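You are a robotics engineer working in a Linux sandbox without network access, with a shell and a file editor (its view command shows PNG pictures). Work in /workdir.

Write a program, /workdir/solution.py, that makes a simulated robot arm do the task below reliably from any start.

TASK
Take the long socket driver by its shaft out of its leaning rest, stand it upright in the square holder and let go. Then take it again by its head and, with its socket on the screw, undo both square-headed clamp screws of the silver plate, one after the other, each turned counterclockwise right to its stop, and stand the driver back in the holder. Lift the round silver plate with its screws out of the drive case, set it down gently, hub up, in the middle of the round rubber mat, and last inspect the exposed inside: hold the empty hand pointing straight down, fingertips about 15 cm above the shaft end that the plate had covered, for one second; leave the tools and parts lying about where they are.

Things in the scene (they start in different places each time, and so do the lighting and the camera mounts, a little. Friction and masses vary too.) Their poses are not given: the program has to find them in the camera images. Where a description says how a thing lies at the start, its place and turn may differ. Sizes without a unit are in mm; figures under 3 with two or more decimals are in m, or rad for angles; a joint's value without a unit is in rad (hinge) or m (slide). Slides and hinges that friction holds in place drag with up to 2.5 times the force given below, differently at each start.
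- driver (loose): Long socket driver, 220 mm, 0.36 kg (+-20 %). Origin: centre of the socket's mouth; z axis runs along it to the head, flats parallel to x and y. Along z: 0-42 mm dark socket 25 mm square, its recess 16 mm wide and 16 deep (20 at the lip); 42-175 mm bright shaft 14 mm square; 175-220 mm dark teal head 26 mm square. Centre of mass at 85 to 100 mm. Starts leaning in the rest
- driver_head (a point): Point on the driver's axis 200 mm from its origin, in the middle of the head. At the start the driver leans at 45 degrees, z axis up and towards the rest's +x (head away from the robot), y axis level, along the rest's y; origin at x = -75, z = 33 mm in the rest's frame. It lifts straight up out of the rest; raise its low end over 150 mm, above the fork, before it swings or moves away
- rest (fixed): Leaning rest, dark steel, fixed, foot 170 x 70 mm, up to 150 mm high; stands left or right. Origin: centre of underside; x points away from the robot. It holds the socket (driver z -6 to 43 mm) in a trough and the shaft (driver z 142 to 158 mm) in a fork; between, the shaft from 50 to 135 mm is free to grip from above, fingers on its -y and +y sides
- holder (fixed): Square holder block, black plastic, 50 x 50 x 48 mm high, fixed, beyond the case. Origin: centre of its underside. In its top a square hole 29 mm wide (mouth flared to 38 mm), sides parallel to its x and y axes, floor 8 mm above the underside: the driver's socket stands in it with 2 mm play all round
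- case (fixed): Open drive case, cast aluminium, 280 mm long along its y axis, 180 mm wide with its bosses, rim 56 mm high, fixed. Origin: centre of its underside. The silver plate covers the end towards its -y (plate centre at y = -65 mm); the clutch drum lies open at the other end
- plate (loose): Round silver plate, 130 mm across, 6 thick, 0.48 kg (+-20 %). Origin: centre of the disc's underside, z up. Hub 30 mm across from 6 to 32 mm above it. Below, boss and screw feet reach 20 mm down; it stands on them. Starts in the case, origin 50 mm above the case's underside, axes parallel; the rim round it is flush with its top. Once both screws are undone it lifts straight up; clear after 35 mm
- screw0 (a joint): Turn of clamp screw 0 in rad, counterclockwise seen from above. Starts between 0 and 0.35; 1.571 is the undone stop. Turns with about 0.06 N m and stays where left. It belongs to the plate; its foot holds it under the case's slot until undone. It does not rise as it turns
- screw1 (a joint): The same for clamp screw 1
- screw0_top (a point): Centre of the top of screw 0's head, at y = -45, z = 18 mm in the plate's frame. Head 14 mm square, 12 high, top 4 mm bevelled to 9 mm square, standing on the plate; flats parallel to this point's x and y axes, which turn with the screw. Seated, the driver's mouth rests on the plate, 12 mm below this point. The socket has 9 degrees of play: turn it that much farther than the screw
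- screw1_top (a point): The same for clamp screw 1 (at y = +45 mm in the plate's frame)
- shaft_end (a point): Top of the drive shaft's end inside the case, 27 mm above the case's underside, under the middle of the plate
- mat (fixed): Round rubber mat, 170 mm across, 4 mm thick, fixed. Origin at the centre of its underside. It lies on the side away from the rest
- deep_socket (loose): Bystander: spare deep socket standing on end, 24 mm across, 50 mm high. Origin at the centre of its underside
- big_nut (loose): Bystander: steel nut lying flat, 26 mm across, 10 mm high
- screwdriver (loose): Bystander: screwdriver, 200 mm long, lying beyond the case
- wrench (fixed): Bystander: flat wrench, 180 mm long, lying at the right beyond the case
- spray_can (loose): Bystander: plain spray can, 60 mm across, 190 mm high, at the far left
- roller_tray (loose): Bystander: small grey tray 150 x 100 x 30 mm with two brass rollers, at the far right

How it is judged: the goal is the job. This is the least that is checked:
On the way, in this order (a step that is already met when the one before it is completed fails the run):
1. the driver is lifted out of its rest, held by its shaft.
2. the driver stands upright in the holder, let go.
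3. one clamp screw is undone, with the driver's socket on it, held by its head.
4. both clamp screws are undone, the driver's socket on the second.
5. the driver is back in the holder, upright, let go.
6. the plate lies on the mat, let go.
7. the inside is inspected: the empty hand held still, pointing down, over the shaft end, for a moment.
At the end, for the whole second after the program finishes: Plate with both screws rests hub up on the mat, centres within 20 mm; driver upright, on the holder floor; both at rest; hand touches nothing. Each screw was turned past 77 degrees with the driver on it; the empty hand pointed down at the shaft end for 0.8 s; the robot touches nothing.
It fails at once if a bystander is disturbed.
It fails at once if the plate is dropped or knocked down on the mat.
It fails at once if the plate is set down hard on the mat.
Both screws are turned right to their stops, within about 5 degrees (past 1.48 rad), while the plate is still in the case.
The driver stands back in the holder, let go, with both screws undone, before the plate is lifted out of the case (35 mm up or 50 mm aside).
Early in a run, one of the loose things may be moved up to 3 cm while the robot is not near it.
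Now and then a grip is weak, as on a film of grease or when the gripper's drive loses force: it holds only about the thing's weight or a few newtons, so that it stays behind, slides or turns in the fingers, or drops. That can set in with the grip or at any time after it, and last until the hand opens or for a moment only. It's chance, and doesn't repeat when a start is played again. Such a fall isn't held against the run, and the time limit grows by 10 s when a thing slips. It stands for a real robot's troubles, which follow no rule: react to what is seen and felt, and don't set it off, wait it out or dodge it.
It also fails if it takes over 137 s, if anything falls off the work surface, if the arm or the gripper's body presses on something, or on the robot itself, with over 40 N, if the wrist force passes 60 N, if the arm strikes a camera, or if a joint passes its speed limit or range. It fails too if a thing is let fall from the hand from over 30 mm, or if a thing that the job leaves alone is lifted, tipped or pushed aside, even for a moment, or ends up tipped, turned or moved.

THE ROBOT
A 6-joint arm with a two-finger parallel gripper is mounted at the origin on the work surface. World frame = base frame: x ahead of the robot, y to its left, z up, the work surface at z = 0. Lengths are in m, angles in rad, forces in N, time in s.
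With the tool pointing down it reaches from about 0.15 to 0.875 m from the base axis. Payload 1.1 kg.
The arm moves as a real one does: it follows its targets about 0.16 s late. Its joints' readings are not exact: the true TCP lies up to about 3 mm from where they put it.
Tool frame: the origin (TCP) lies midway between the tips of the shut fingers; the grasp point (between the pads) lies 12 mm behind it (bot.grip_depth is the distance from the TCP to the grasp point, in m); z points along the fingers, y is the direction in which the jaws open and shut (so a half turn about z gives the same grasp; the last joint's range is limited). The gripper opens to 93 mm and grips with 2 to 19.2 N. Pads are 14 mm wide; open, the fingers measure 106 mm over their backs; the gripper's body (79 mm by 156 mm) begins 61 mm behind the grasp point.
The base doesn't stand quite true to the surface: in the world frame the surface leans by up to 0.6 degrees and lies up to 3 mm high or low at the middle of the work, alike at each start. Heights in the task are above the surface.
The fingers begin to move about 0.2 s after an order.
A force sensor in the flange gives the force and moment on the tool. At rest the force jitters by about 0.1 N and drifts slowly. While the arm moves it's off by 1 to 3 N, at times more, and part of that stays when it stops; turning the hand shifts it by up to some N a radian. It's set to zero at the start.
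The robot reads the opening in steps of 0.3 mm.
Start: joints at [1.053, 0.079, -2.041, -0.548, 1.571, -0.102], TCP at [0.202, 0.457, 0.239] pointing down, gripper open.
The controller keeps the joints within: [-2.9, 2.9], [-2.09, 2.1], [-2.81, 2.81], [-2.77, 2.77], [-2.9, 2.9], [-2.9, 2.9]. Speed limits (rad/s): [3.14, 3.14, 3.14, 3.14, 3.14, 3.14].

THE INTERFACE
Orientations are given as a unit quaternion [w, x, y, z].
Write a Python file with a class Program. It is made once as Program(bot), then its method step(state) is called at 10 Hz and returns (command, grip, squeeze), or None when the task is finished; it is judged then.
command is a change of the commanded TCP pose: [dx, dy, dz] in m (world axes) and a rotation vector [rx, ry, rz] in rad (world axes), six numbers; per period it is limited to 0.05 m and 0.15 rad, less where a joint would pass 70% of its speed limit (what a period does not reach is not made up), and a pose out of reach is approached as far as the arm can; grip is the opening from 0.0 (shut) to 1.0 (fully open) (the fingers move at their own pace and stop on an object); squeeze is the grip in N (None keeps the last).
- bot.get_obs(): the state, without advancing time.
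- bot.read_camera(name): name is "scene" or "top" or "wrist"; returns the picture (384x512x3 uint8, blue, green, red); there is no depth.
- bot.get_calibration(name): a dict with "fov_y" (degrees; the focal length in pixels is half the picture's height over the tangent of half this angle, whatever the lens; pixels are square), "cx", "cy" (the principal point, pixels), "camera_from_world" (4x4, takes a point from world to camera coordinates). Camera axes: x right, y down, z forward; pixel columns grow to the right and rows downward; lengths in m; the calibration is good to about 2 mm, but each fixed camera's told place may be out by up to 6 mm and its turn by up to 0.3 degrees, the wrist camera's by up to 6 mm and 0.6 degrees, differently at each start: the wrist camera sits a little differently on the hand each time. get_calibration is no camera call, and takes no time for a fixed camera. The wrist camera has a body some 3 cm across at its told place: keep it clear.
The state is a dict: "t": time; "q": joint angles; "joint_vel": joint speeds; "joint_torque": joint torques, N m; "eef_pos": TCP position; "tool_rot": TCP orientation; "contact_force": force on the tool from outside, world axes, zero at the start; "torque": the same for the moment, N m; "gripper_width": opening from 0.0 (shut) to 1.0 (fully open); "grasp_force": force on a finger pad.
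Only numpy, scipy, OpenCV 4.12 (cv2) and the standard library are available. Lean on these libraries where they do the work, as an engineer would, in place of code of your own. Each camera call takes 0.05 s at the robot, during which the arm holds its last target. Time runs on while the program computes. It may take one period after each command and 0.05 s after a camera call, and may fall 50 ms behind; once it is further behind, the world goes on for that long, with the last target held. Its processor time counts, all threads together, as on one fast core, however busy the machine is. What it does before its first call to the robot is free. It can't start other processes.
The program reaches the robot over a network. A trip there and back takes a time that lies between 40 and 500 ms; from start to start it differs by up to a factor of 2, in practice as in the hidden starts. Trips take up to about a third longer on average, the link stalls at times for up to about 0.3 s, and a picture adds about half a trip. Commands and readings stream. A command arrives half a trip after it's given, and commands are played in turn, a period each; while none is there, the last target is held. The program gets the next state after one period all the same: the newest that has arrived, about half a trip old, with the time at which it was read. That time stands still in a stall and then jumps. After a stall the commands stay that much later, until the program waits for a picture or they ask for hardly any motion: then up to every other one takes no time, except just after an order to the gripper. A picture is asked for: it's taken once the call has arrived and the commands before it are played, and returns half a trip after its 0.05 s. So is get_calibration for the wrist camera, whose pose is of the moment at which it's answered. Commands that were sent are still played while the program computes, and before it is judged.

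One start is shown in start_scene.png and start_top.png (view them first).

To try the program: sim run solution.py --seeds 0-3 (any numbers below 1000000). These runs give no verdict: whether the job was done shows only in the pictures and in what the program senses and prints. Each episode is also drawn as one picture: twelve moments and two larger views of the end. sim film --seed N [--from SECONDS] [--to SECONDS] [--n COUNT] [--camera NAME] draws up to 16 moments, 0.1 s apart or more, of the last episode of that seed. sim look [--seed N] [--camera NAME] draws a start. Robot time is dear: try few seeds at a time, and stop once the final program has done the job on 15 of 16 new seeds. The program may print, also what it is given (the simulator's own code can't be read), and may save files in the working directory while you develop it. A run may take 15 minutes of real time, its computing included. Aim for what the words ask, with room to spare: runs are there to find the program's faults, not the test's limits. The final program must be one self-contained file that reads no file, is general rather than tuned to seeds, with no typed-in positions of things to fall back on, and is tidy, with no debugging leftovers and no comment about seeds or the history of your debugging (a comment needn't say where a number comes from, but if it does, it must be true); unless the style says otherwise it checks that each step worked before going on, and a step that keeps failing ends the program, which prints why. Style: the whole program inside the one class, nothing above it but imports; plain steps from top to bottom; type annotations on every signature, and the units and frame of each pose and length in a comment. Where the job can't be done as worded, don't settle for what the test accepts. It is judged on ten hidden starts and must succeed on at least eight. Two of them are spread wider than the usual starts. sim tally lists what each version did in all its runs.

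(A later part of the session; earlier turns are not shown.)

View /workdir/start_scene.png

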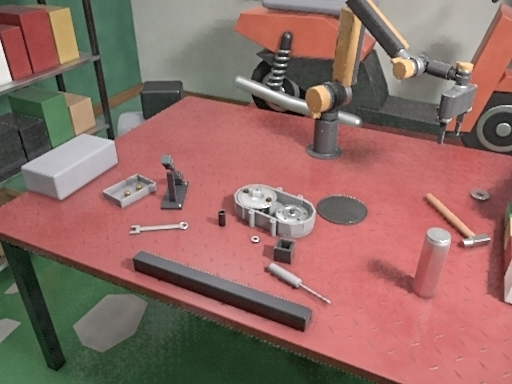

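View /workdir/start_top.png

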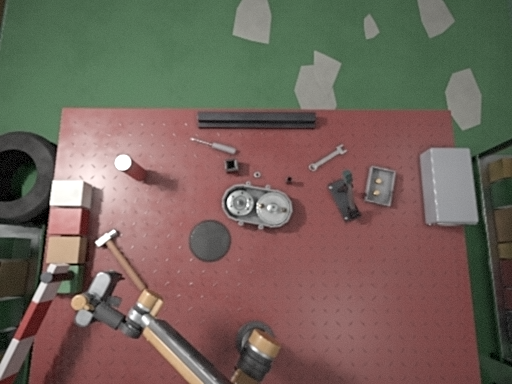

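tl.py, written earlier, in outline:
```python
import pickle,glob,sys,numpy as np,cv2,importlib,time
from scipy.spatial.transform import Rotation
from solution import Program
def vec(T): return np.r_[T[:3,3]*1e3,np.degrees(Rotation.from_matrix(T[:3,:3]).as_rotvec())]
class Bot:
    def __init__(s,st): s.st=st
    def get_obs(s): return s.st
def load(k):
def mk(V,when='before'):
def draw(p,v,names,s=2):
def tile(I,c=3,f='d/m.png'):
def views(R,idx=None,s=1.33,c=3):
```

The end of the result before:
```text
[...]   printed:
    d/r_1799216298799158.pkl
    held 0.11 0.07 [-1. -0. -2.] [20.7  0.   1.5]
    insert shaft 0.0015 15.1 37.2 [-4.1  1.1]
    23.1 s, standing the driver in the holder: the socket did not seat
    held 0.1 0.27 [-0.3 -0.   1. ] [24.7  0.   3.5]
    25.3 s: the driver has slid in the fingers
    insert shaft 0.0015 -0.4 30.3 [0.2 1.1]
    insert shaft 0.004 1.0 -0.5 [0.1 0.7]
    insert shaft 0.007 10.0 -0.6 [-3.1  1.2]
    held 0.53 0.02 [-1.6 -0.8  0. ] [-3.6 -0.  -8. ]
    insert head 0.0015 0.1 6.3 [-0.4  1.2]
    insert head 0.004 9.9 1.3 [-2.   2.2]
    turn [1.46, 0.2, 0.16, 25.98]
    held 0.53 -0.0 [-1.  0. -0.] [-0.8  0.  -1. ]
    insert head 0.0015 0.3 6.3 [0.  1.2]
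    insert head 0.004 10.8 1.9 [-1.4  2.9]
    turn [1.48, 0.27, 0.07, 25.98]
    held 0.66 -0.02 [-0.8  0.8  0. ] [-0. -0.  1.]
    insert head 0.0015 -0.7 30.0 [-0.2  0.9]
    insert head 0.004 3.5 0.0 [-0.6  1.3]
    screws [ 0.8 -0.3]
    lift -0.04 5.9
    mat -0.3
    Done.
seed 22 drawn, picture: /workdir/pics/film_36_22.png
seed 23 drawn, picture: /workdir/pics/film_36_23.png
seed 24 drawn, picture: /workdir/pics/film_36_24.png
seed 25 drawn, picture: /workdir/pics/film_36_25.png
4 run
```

```bash
cd /workdir && python3 tl.py v 799158 4 5 6 7 8 10; python3 tl.py t 799158 13 24 3; python3 - <<'E'
from tl import *
for k in ('667478','799158'):
    R=load(k);F=np.array([np.linalg.norm(l[0]['contact_force']) for l in R['L']]);i=F.argmax();print(F[i],R['L'][i][0]['t'],R['L'][i][3])
E
```

View /workdir/d/m.png

```text
13.09 [ 500.39 -387.94  112.61] tz94.7 yaw17.5 F [-0.89  1.04  0.55] M [-3.35 -1.21  0.81] w44.9 g0.0 /stand_driver/take_shaft/lift_shaft/move
13.37 [ 500.19 -387.76  102.58] tz94.2 yaw17.5 F [-0.79  0.46  0.89] M [-3.74 -1.08 -0.6 ] w44.9 g0.0 _driver/take_shaft/lift_shaft/close/wait
13.68 [ 500.12 -387.69   94.55] tz94.2 yaw17.5 F [-0.72  0.46  0.73] M [-4.18 -1.55 -0.3 ] w44.9 g0.0 _driver/take_shaft/lift_shaft/close/wait
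13.97 [ 500.26 -387.71   94.28] tz94.9 yaw17.5 F [-0.75  1.43  0.5 ] M [ 0.64 -4.37  1.59] w13.8 g19.2 /stand_driver/take_shaft/lift_shaft/move
14.57 [ 500.25 -387.71   94.25] tz106.7 yaw17.5 F [-0.72  1.56  0.91] M [-1.83 -3.63  1.4 ] w13.8 g19.2 /stand_driver/take_shaft/lift_shaft/move
14.88 [ 499.36 -386.75   94.91] tz118.5 yaw17.5 F [-0.2   1.39 -2.72] M [ -1.25 -10.42  -0.04] w13.8 g19.2 /stand_driver/take_shaft/lift_shaft/move
15.18 [ 499.66 -387.27  110.08] tz130.5 yaw17.5 F [-0.41  0.42 -2.18] M [-0.58 -3.89 -1.35] w13.8 g19.2 /stand_driver/take_shaft/lift_shaft/move
15.47 [ 500.01 -387.62  118.72] tz181.1 yaw17.5 F [-0.34  0.69 -2.98] M [-4.68 -0.66 -0.78] w13.8 g19.2 /stand_driver/take_shaft/lift_shaft/move
15.78 [ 499.92 -387.35  136.9 ] tz231.8 yaw17.5 F [-0.96 -0.09 -3.24] M [-10.26  -1.71  -0.06] w13.8 g19.2 /stand_driver/take_shaft/lift_shaft/move
16.08 [ 500.51 -387.84  188.61] tz243.3 yaw17.5 F [-0.74  0.97 -2.94] M [-2.61 -2.63  0.67] w13.8 g19.2 driver/put_in_holder/sight/carry_to/move
16.38 [ 500.66 -387.99  235.5 ] tz248.2 yaw17.5 F [-1.39  1.12 -2.54] M [-1.8  -2.48 -1.11] w13.8 g19.2 driver/put_in_holder/sight/carry_to/move
16.68 [ 500.9  -385.16  243.75] tz256.3 yaw17.2 F [-0.36  0.28 -2.46] M [-8.07 -1.79 -0.94] w13.8 g19.2 driver/put_in_holder/sight/carry_to/move
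16.98 [ 508.39 -348.49  248.99] tz262.5 yaw15.1 F [-0.24  0.52 -2.83] M [-6.28  9.77 -0.81] w13.8 g19.2 driver/put_in_holder/sight/carry_to/move
17.26 [ 518.71 -290.37  256.81] tz266.2 yaw11.8 F [ 0.47  1.19 -3.64] M [-5.87 25.37 -0.42] w13.8 g19.2 driver/put_in_holder/sight/carry_to/move
17.58 [ 528.81 -221.2   263.35] tz267.3 yaw7.8 F [ 0.23  0.85 -1.87] M [-6.29 44.12 -1.74] w13.8 g19.2 driver/put_in_holder/sight/carry_to/move
17.85 [ 535.9  -163.55  268.34] tz267.2 yaw4.3 F [-0.01  1.5  -2.64] M [-1.75 56.32 -1.08] w13.8 g19.2 driver/put_in_holder/sight/carry_to/move
18.15 [ 541.52 -105.83  268.86] tz267.2 yaw0.3 F [-0.25  0.93 -3.77] M [ 3.03 72.59  1.84] w13.8 g19.2 and_driver/put_in_holder/sight/look/wait
19.01 [542.88 -87.6  267.28] tz265.1 yaw-1.4 F [ 0.27  0.95 -3.13] M [-0.39 75.75 -1.08] w13.8 g19.2 stand_driver/put_in_holder/carry_to/move
19.32 [544.22 -85.64 266.07] tz260.1 yaw-1.5 F [-0.14  0.2  -2.4 ] M [-3.82 79.98 -4.21] w13.8 g19.2 stand_driver/put_in_holder/carry_to/move
19.62 [576.41 -58.06 264.09] tz255.4 yaw-1.4 F [-0.65  0.09 -1.71] M [-1.44 76.22 -3.29] w13.8 g19.2 stand_driver/put_in_holder/carry_to/move
19.93 [623.8  -15.05 258.81] tz252.5 yaw-1.3 F [ 1.49  0.67 -2.77] M [-1.2  75.61 -2.47] w13.8 g19.2 stand_driver/put_in_holder/carry_to/move
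20.20 [664.04  21.65 254.36] tz220.4 yaw-1.3 F [ 0.55  1.18 -2.79] M [ 1.68 71.7   1.24] w13.8 g19.2 stand_driver/put_in_holder/carry_to/move
20.52 [675.61  30.84 249.44] tz179.7 yaw-1.4 F [ 0.09  0.63 -2.16] M [-1.64 72.71 -1.73] w13.8 g19.2 stand_driver/put_in_holder/carry_to/move
20.82 [676.37  30.75 215.71] tz159.4 yaw-1.4 F [ 0.49  1.08 -4.01] M [-2.19 76.12 -2.35] w13.8 g19.2 stand_driver/put_in_holder/carry_to/move
21.10 [675.4   30.77 177.56] tz154.7 yaw-1.4 F [ 0.19  0.85 -2.68] M [-2.28 78.55 -1.43] w13.8 g19.2 river/put_in_holder/insert/carry_to/move
21.43 [675.78  30.76 159.05] tz145.3 yaw-1.4 F [ 0.47  1.08 -3.25] M [-0.83 75.11 -2.26] w13.8 g19.2 river/put_in_holder/insert/carry_to/move
21.73 [675.92  31.04 153.31] tz136.4 yaw-1.4 F [ 0.49  0.83 -2.89] M [-1.66 76.24 -1.72] w13.8 g19.2 river/put_in_holder/insert/carry_to/move
22.03 [675.86  31.04 143.61] tz134.4 yaw-1.4 F [ 0.23  1.02 -2.92] M [-1.4  75.45 -2.13] w13.8 g19.2 _driver/put_in_holder/insert/settle/wait
22.65 [678.57  30.96 141.73] tz141.9 yaw-1.4 F [-4.48  0.67 12.41] M [ -4.82 -45.86  -3.72] w13.8 g19.2 t/stand_driver/put_in_holder/insert/move
22.88 [678.55  30.98 141.72] tz162.5 yaw-1.4 F [-4.39  0.99 12.06] M [ -4.44 -45.74  -3.47] w13.8 g19.2 t/stand_driver/put_in_holder/insert/move
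23.24 [675.82  31.05 143.57] tz169.2 yaw-1.4 F [ 0.19  0.75 -4.42] M [-0.11 80.98 -1.16] w13.8 g19.2 driver/put_in_holder/sight/carry_to/move
23.52 [676.    31.04 162.18] tz199.3 yaw-1.4 F [ 0.37  1.15 -2.38] M [-1.4  72.02 -2.58] w13.8 g19.2 driver/put_in_holder/sight/carry_to/move
23.85 [662.1   19.89 173.29] tz234.2 yaw-1.3 F [ 0.51  2.45 -3.88] M [ 1.08 72.88  0.18] w13.8 g19.2 driver/put_in_holder/sight/carry_to/move
40.66718674807425 84.5 attempt/move_plate/lay_plate/release/wait
26.762364225776736 86.8167 attempt/move_plate/lay_plate/release/wait
```

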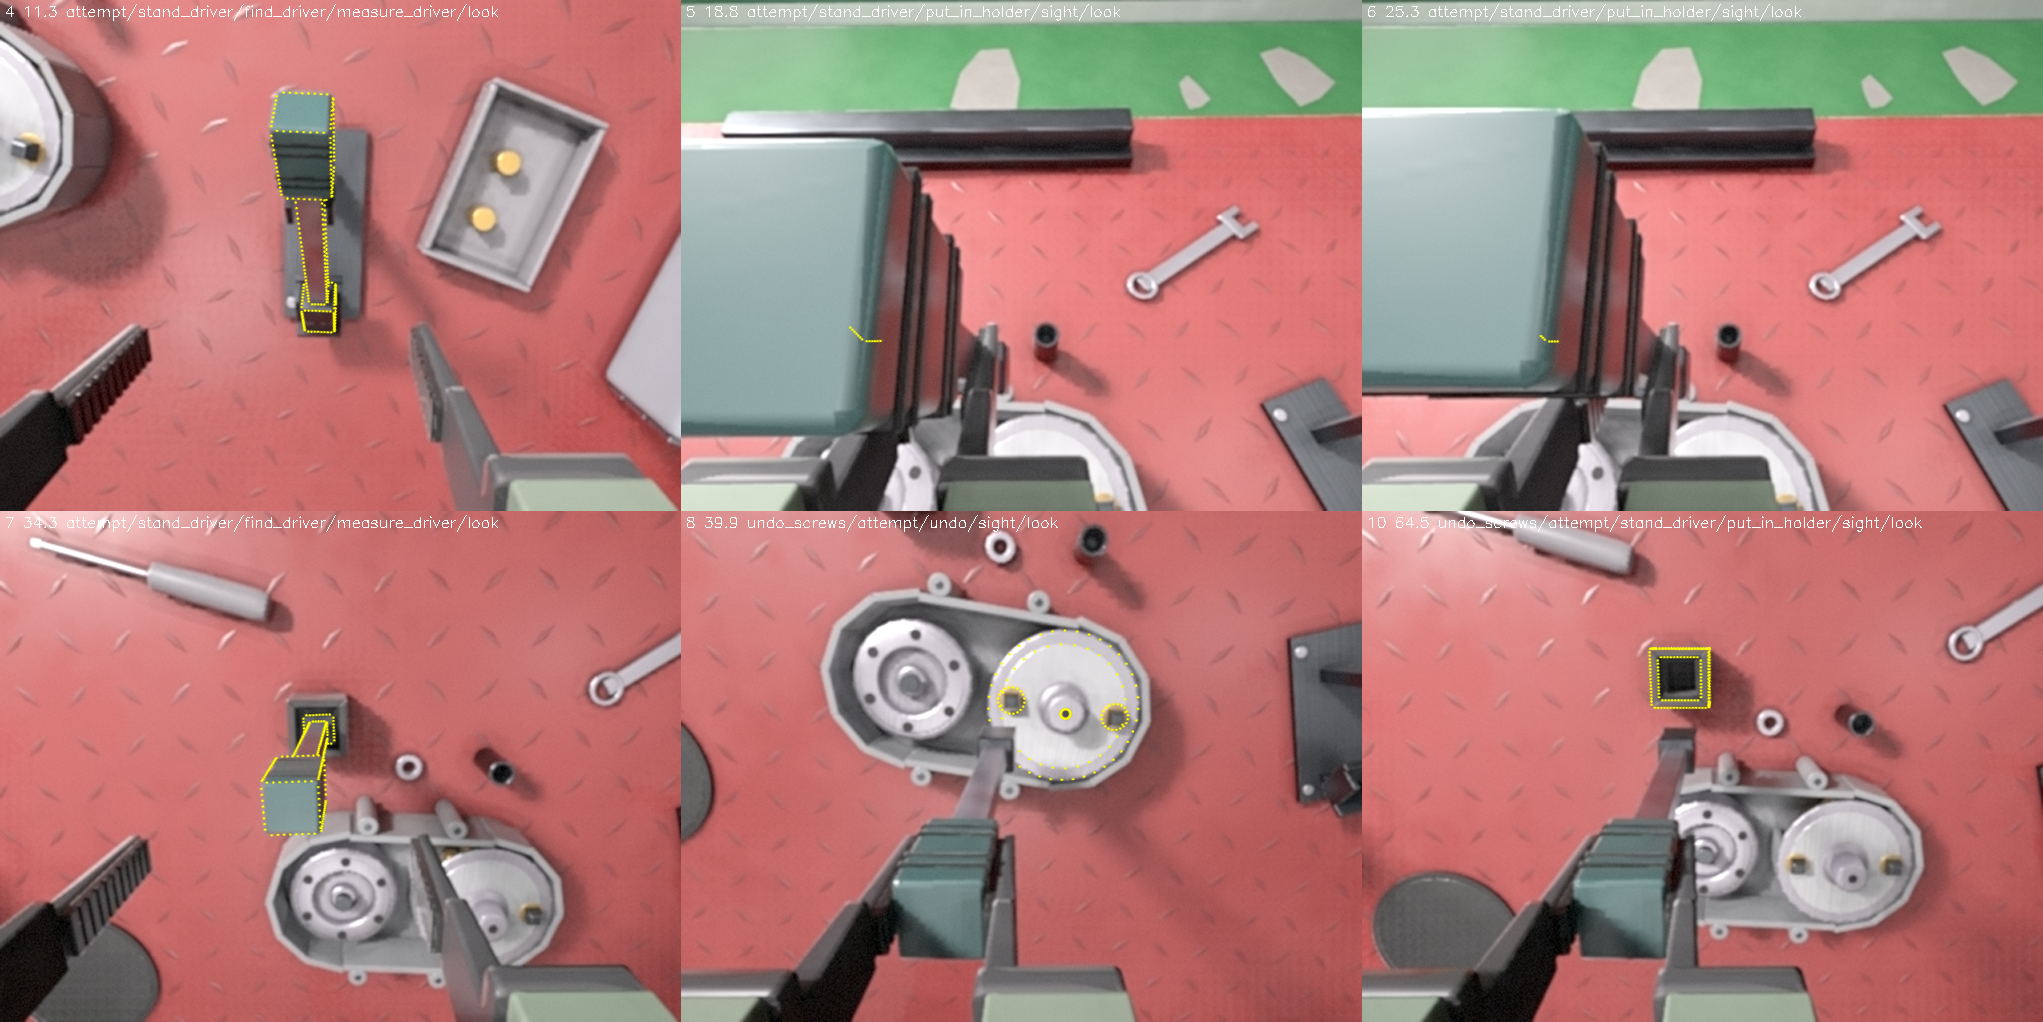

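```bash
cd /workdir && python3 tl.py t 667478 81.5 85.8; python3 tl.py t 799158 85 88; python3 - <<'E'
from tl import *
for k,i in (('799158',5),('799158',6),('667478',5),('674082',5),('758726',5)):
    R=load(k);p,v=mk(R['V'][i],'after');p.measure_held(v)
    c=(np.linalg.inv(p.in_hand)@p.pose['camera'])[:3,3]*1e3
    d=np.maximum(np.abs(c-[0,0,197.5])-[13,13,22.5],0);print(k,vec(p.pose['camera']),c,np.linalg.norm(d))
E
```

```text
81.75 [371.43 281.85  38.91] tz38.6 yaw-54.9 F [-10.95 -10.04  -5.65] M [  3.67  -6.13 -10.41] w29.2 g19.1 attempt/move_plate/lay_plate
81.84 [371.48 281.9   38.95] tz38.2 yaw-54.9 F [-11.28 -10.14  -5.57] M [  3.13  -6.68 -10.81] w29.2 g19.1 attempt/move_plate/lay_plate
81.94 [371.53 281.92  38.98] tz37.8 yaw-54.9 F [-10.96 -10.26  -5.74] M [  3.29  -5.83 -10.51] w29.2 g19.1 attempt/move_plate/lay_plate
82.05 [371.57 281.94  39.  ] tz37.4 yaw-54.9 F [-10.89 -10.09  -5.77] M [  3.    -5.93 -10.89] w29.2 g19.1 attempt/move_plate/lay_plate
82.13 [371.55 281.94  38.9 ] tz37.0 yaw-54.9 F [-10.8  -10.11  -5.85] M [  2.98  -6.46 -10.53] w29.2 g19.1 attempt/move_plate/lay_plate
82.23 [371.52 281.91  38.64] tz36.6 yaw-54.9 F [-10.57 -10.23  -5.9 ] M [  3.65  -6.96 -11.01] w29.2 g19.1 attempt/move_plate/lay_plate
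82.33 [371.51 281.9   38.28] tz36.2 yaw-54.9 F [-10.7  -10.07  -5.76] M [  2.29  -5.49 -11.26] w29.2 g19.1 attempt/move_plate/lay_plate
82.46 [371.5  281.91  37.79] tz35.8 yaw-54.9 F [-10.46  -9.74  -5.73] M [  3.12  -5.73 -10.68] w29.2 g19.1 attempt/move_plate/lay_plate
82.54 [371.52 281.92  37.49] tz35.4 yaw-54.9 F [-10.29  -9.99  -5.64] M [  3.03  -5.73 -12.04] w29.2 g19.1 attempt/move_plate/lay_plate
82.65 [371.52 281.91  37.17] tz35.0 yaw-54.9 F [-10.25  -9.96  -5.58] M [  2.94  -5.98 -11.27] w29.2 g19.1 attempt/move_plate/lay_plate
82.74 [371.52 281.92  36.84] tz34.6 yaw-54.9 F [-10.12 -10.01  -5.7 ] M [  3.69  -6.35 -11.56] w29.2 g19.1 attempt/move_plate/lay_plate
82.82 [371.54 281.94  36.58] tz34.2 yaw-54.9 F [-10.59 -10.17  -5.7 ] M [  3.21  -5.59 -11.52] w29.2 g19.1 attempt/move_plate/lay_plate
82.95 [371.53 281.93  36.04] tz33.8 yaw-54.9 F [-10.24 -10.11  -6.1 ] M [  2.42  -4.61 -11.14] w29.2 g19.1 attempt/move_plate/lay_plate
83.04 [371.52 281.92  35.66] tz33.4 yaw-54.9 F [-10.55 -10.02  -5.57] M [  2.36  -4.75 -10.64] w29.2 g19.1 attempt/move_plate/lay_plate
83.14 [371.54 281.92  35.27] tz33.0 yaw-54.9 F [-10.2  -10.02  -6.04] M [  2.78  -4.54 -11.44] w29.2 g19.1 attempt/move_plate/lay_plate
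83.24 [371.54 281.92  34.89] tz32.6 yaw-54.9 F [-10.19 -10.11  -5.77] M [  2.21  -5.04 -11.67] w29.2 g19.1 attempt/move_plate/lay_plate
83.36 [371.53 281.93  34.41] tz32.2 yaw-54.9 F [-10.17 -10.15  -5.8 ] M [  2.06  -3.98 -11.43] w29.2 g19.1 attempt/move_plate/lay_plate
83.46 [371.52 281.93  34.07] tz31.8 yaw-54.9 F [-10.31  -9.82  -5.85] M [  1.98  -4.83 -11.04] w29.2 g19.1 attempt/move_plate/lay_plate
83.53 [371.53 281.93  33.83] tz31.4 yaw-54.9 F [-10.33  -9.99  -5.8 ] M [  3.58  -5.86 -11.05] w29.2 g19.1 attempt/move_plate/lay_plate
83.63 [371.52 281.92  33.43] tz31.0 yaw-54.9 F [-10.4   -9.93  -5.46] M [  2.55  -4.82 -11.41] w29.2 g19.1 attempt/move_plate/lay_plate
83.71 [371.51 281.9   33.13] tz30.6 yaw-54.9 F [-10.39 -10.02  -5.53] M [  3.82  -6.35 -11.43] w29.2 g19.1 attempt/move_plate/lay_plate
83.83 [371.51 281.89  32.62] tz30.2 yaw-54.9 F [-10.02  -9.78  -5.63] M [  2.81  -4.86 -11.51] w29.2 g19.1 attempt/move_plate/lay_plate
83.94 [371.59 281.92  32.29] tz31.3 yaw-54.9 F [-11.06 -10.98  -3.08] M [-21.53  13.52  -9.36] w29.2 g19.1 attempt/move_plate/lay_plate/move
84.04 [371.72 281.98  32.21] tz32.3 yaw-54.9 F [-12.68 -12.27   1.48] M [-52.33  54.03 -10.24] w29.2 g19.1 attempt/move_plate/lay_plate/move
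84.14 [371.81 282.02  32.15] tz32.3 yaw-54.9 F [-15.98 -14.66   7.89] M [-95.46 122.11 -11.09] w29.2 g19.1 ttempt/move_plate/lay_plate/release/wait
84.26 [371.91 282.09  32.11] tz32.3 yaw-54.9 F [-19.69 -16.69  13.45] M [-138.33  191.87  -10.98] w29.2 g19.1 ttempt/move_plate/lay_plate/release/wait
84.35 [371.95 282.12  32.07] tz32.3 yaw-54.9 F [-22.39 -18.37  17.63] M [-172.15  246.71  -10.92] w29.2 g19.1 ttempt/move_plate/lay_plate/release/wait
84.44 [372.03 282.16  32.05] tz32.3 yaw-54.9 F [-24.49 -19.98  22.11] M [-201.73  291.04  -11.11] w29.2 g19.1 ttempt/move_plate/lay_plate/release/wait
84.50 [372.03 282.17  32.02] tz32.3 yaw-54.9 F [-25.34 -20.82  24.04] M [-216.09  309.36  -11.83] w29.2 g19.1 ttempt/move_plate/lay_plate/release/wait
84.67 [372.04 282.18  32.06] tz39.6 yaw-54.9 F [-23.51 -19.8   21.51] M [-194.59  273.65  -11.3 ] w29.2 g19.1 move_plate/find_plate/look_at_plate/move
84.76 [371.9  282.1   32.09] tz61.5 yaw-54.9 F [-18.54 -16.9   14.19] M [-138.51  180.74  -11.93] w29.2 g19.1 move_plate/find_plate/look_at_plate/move
84.84 [371.91 282.17  32.09] tz90.8 yaw-54.9 F [-11.13 -11.71   0.11] M [-11.42  10.38 -12.3 ] w29.8 g0.5 move_plate/find_plate/look_at_plate/move
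84.94 [372.99 282.96  32.7 ] tz112.7 yaw-54.9 F [-10.    -9.61  -0.13] M [  2.36  -5.52 -10.84] w48.2 g0.0 move_plate/find_plate/look_at_plate/move
85.03 [372.82 282.86  32.59] tz120.0 yaw-54.9 F [-10.43  -9.44  -0.36] M [  1.82  -3.95 -10.31] w53.9 g0.0 move_plate/find_plate/look_at_plate/move
85.16 [372.64 282.76  32.42] tz120.0 yaw-54.9 F [-10.36  -9.7   -0.45] M [  2.05  -4.2  -10.66] w54.9 g0.0 plate/find_plate/look_at_plate/look/wait
85.22 [372.43 282.64  32.29] tz120.0 yaw-54.9 F [-10.66  -9.56  -0.67] M [  2.21  -4.99 -10.74] w54.9 g0.0 plate/find_plate/look_at_plate/look/wait
85.29 [371.69 282.21  33.23] tz120.0 yaw-54.9 F [ -9.93 -10.55  -0.68] M [  2.24  -5.4  -12.7 ] w54.9 g0.0 plate/find_plate/look_at_plate/look/wait
85.46 [370.83 281.37  55.11] tz126.7 yaw-55.0 F [-10.31  -9.58  -1.78] M [ 0.51 -3.31 -9.83] w80.1 g0.0 attempt/inspect/rise/move
85.00 [368.97 311.82  36.9 ] tz35.2 yaw-35.5 F [ 0.07  1.82 -4.63] M [-4.98 -1.31 -2.  ] w29.2 g19.2 attempt/move_plate/lay_plate
85.08 [368.96 311.8   36.55] tz34.8 yaw-35.5 F [-0.1   1.41 -4.76] M [-5.72 -0.93 -1.3 ] w29.2 g19.2 attempt/move_plate/lay_plate
85.22 [368.96 311.8   36.02] tz34.4 yaw-35.5 F [ 0.16  1.35 -4.59] M [-4.23  0.63 -1.42] w29.2 g19.2 attempt/move_plate/lay_plate
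85.30 [368.95 311.81  35.68] tz34.0 yaw-35.5 F [ 0.41  1.75 -4.98] M [-5.06  0.79 -0.23] w29.2 g19.2 attempt/move_plate/lay_plate
85.37 [368.94 311.8   35.41] tz33.6 yaw-35.5 F [ 0.11  1.47 -4.64] M [-5.82 -0.47 -0.94] w29.2 g19.2 attempt/move_plate/lay_plate
85.37 [368.94 311.8   35.41] tz33.2 yaw-35.5 F [ 0.11  1.47 -4.64] M [-5.82 -0.47 -0.94] w29.2 g19.2 attempt/move_plate/lay_plate
85.61 [368.95 311.79  34.46] tz32.8 yaw-35.5 F [ 0.24  1.64 -4.47] M [-5.79 -0.58 -0.84] w29.2 g19.2 attempt/move_plate/lay_plate
85.72 [368.94 311.79  34.02] tz32.4 yaw-35.5 F [-0.26  1.37 -4.59] M [-4.45 -0.96 -1.42] w29.2 g19.2 attempt/move_plate/lay_plate
85.80 [368.92 311.79  33.78] tz32.0 yaw-35.5 F [-0.09  1.49 -4.83] M [-3.87 -0.27 -0.97] w29.2 g19.2 attempt/move_plate/lay_plate
85.88 [368.95 311.8   33.61] tz31.6 yaw-35.5 F [ 0.16  1.29 -4.93] M [-4.2  -0.39 -1.18] w29.2 g19.2 attempt/move_plate/lay_plate
86.00 [368.94 311.79  33.14] tz31.2 yaw-35.5 F [ 0.09  1.46 -4.98] M [-4.16 -0.27 -1.22] w29.2 g19.2 attempt/move_plate/lay_plate
86.10 [369.01 311.8   32.82] tz30.8 yaw-35.5 F [ 0.12  1.21 -3.69] M [-12.25  -1.08   0.19] w29.2 g19.2 attempt/move_plate/lay_plate
86.21 [369.14 311.86  32.67] tz31.7 yaw-35.5 F [-1.9  -1.2   1.11] M [-58.89  43.96   0.01] w29.2 g19.2 attempt/move_plate/lay_plate/move
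86.31 [369.22 311.91  32.62] tz32.7 yaw-35.5 F [-4.99 -3.36  6.88] M [-100.7    99.51   -0.82] w29.2 g19.2 attempt/move_plate/lay_plate/move
86.42 [369.31 311.97  32.58] tz32.7 yaw-35.5 F [-8.05 -4.97 11.33] M [-138.79  155.74   -1.42] w29.2 g19.2 ttempt/move_plate/lay_plate/release/wait
86.52 [369.42 312.    32.56] tz32.7 yaw-35.5 F [-10.83  -6.7   15.62] M [-174.65  208.36   -3.61] w29.2 g19.3 ttempt/move_plate/lay_plate/release/wait
86.61 [369.48 312.08  32.55] tz32.7 yaw-35.5 F [-13.05  -8.27  19.33] M [-212.11  251.46   -5.09] w29.2 g19.3 ttempt/move_plate/lay_plate/release/wait
86.71 [369.49 312.1   32.52] tz32.7 yaw-35.5 F [-13.73  -8.92  20.99] M [-222.03  261.75   -5.68] w29.2 g19.3 ttempt/move_plate/lay_plate/release/wait
86.82 [369.49 312.09  32.52] tz32.7 yaw-35.5 F [-13.56  -9.08  21.21] M [-221.45  260.31   -5.91] w29.2 g19.3 ttempt/move_plate/lay_plate/release/wait
86.90 [369.41 312.04  32.56] tz39.9 yaw-35.5 F [-9.8  -6.34 15.32] M [-165.19  186.25   -3.79] w29.2 g19.3 move_plate/find_plate/look_at_plate/move
86.99 [369.38 311.98  32.56] tz61.8 yaw-35.5 F [-8.01 -5.56 13.89] M [-148.41  162.11   -2.69] w29.2 g19.2 move_plate/find_plate/look_at_plate/move
87.11 [370.16 312.84  33.06] tz90.9 yaw-35.5 F [0.36 1.52 0.3 ] M [-3.89 -0.79 -0.62] w48.2 g0.0 move_plate/find_plate/look_at_plate/move
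87.20 [370.01 312.73  32.92] tz112.7 yaw-35.5 F [0.46 1.34 0.22] M [-4.81  0.33 -0.46] w54.1 g0.0 move_plate/find_plate/look_at_plate/move
87.31 [369.88 312.64  32.8 ] tz120.0 yaw-35.5 F [0.15 1.34 0.46] M [-4.13 -0.7  -1.11] w54.9 g0.0 move_plate/find_plate/look_at_plate/move
87.42 [369.41 312.34  32.66] tz120.0 yaw-35.5 F [ 0.31  1.63 -0.25] M [-3.69 -0.48 -0.08] w54.9 g0.0 plate/find_plate/look_at_plate/look/wait
87.51 [368.5  311.71  36.46] tz120.0 yaw-35.5 F [ 0.87  2.02 -0.31] M [-5.97  1.53 -0.39] w55.5 g0.0 plate/find_plate/look_at_plate/look/wait
87.60 [368.1  311.44  49.98] tz120.0 yaw-35.4 F [0.96 1.53 0.47] M [-4.16 -0.87 -1.83] w73.3 g0.0 plate/find_plate/look_at_plate/look/wait
87.70 [368.   311.37  73.69] tz126.6 yaw-35.3 F [-0.06  0.98  0.36] M [-4.3   2.11 -0.37] w90.4 g0.0 attempt/inspect/rise/move
held 0.11 0.07 [-1. -0. -2.] [20.7  0.   1.5]
799158 [  73.85   26.16 -139.13  -12.8   -12.38   89.73] [-42.03 -26.33 248.17] 42.59466696326216
held 0.1 0.27 [-0.3 -0.   1. ] [24.7  0.   3.5]
25.3 s: the driver has slid in the fingers
799158 [  73.85   26.16 -139.13  -12.8   -12.38   89.73] [-12.78 -26.33 253.33] 35.89854175102095
held 0.42 -0.0 [ 1.  0. -3.] [-1.3  0.  -3. ]
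667478 [  71.72   22.3  -135.43  -12.01  -12.34   89.11] [-42.75 -22.74 245.43] 40.33011544102084
held 0.39 0.0 [ 0.1  0.  -2. ] [ 2.  0. -2.]
674082 [  73.35   22.72 -141.51  -12.44  -12.71   89.72] [-47.32 -22.46 249.08] 45.964365641767266
held 0.4 0.0 [ 3.  0. -4.] [ 0.  0. -5.]
758726 [  66.7    26.98 -141.8   -12.7   -12.41   89.63] [-52.98 -27.24 246.72] 50.154779424395734
```

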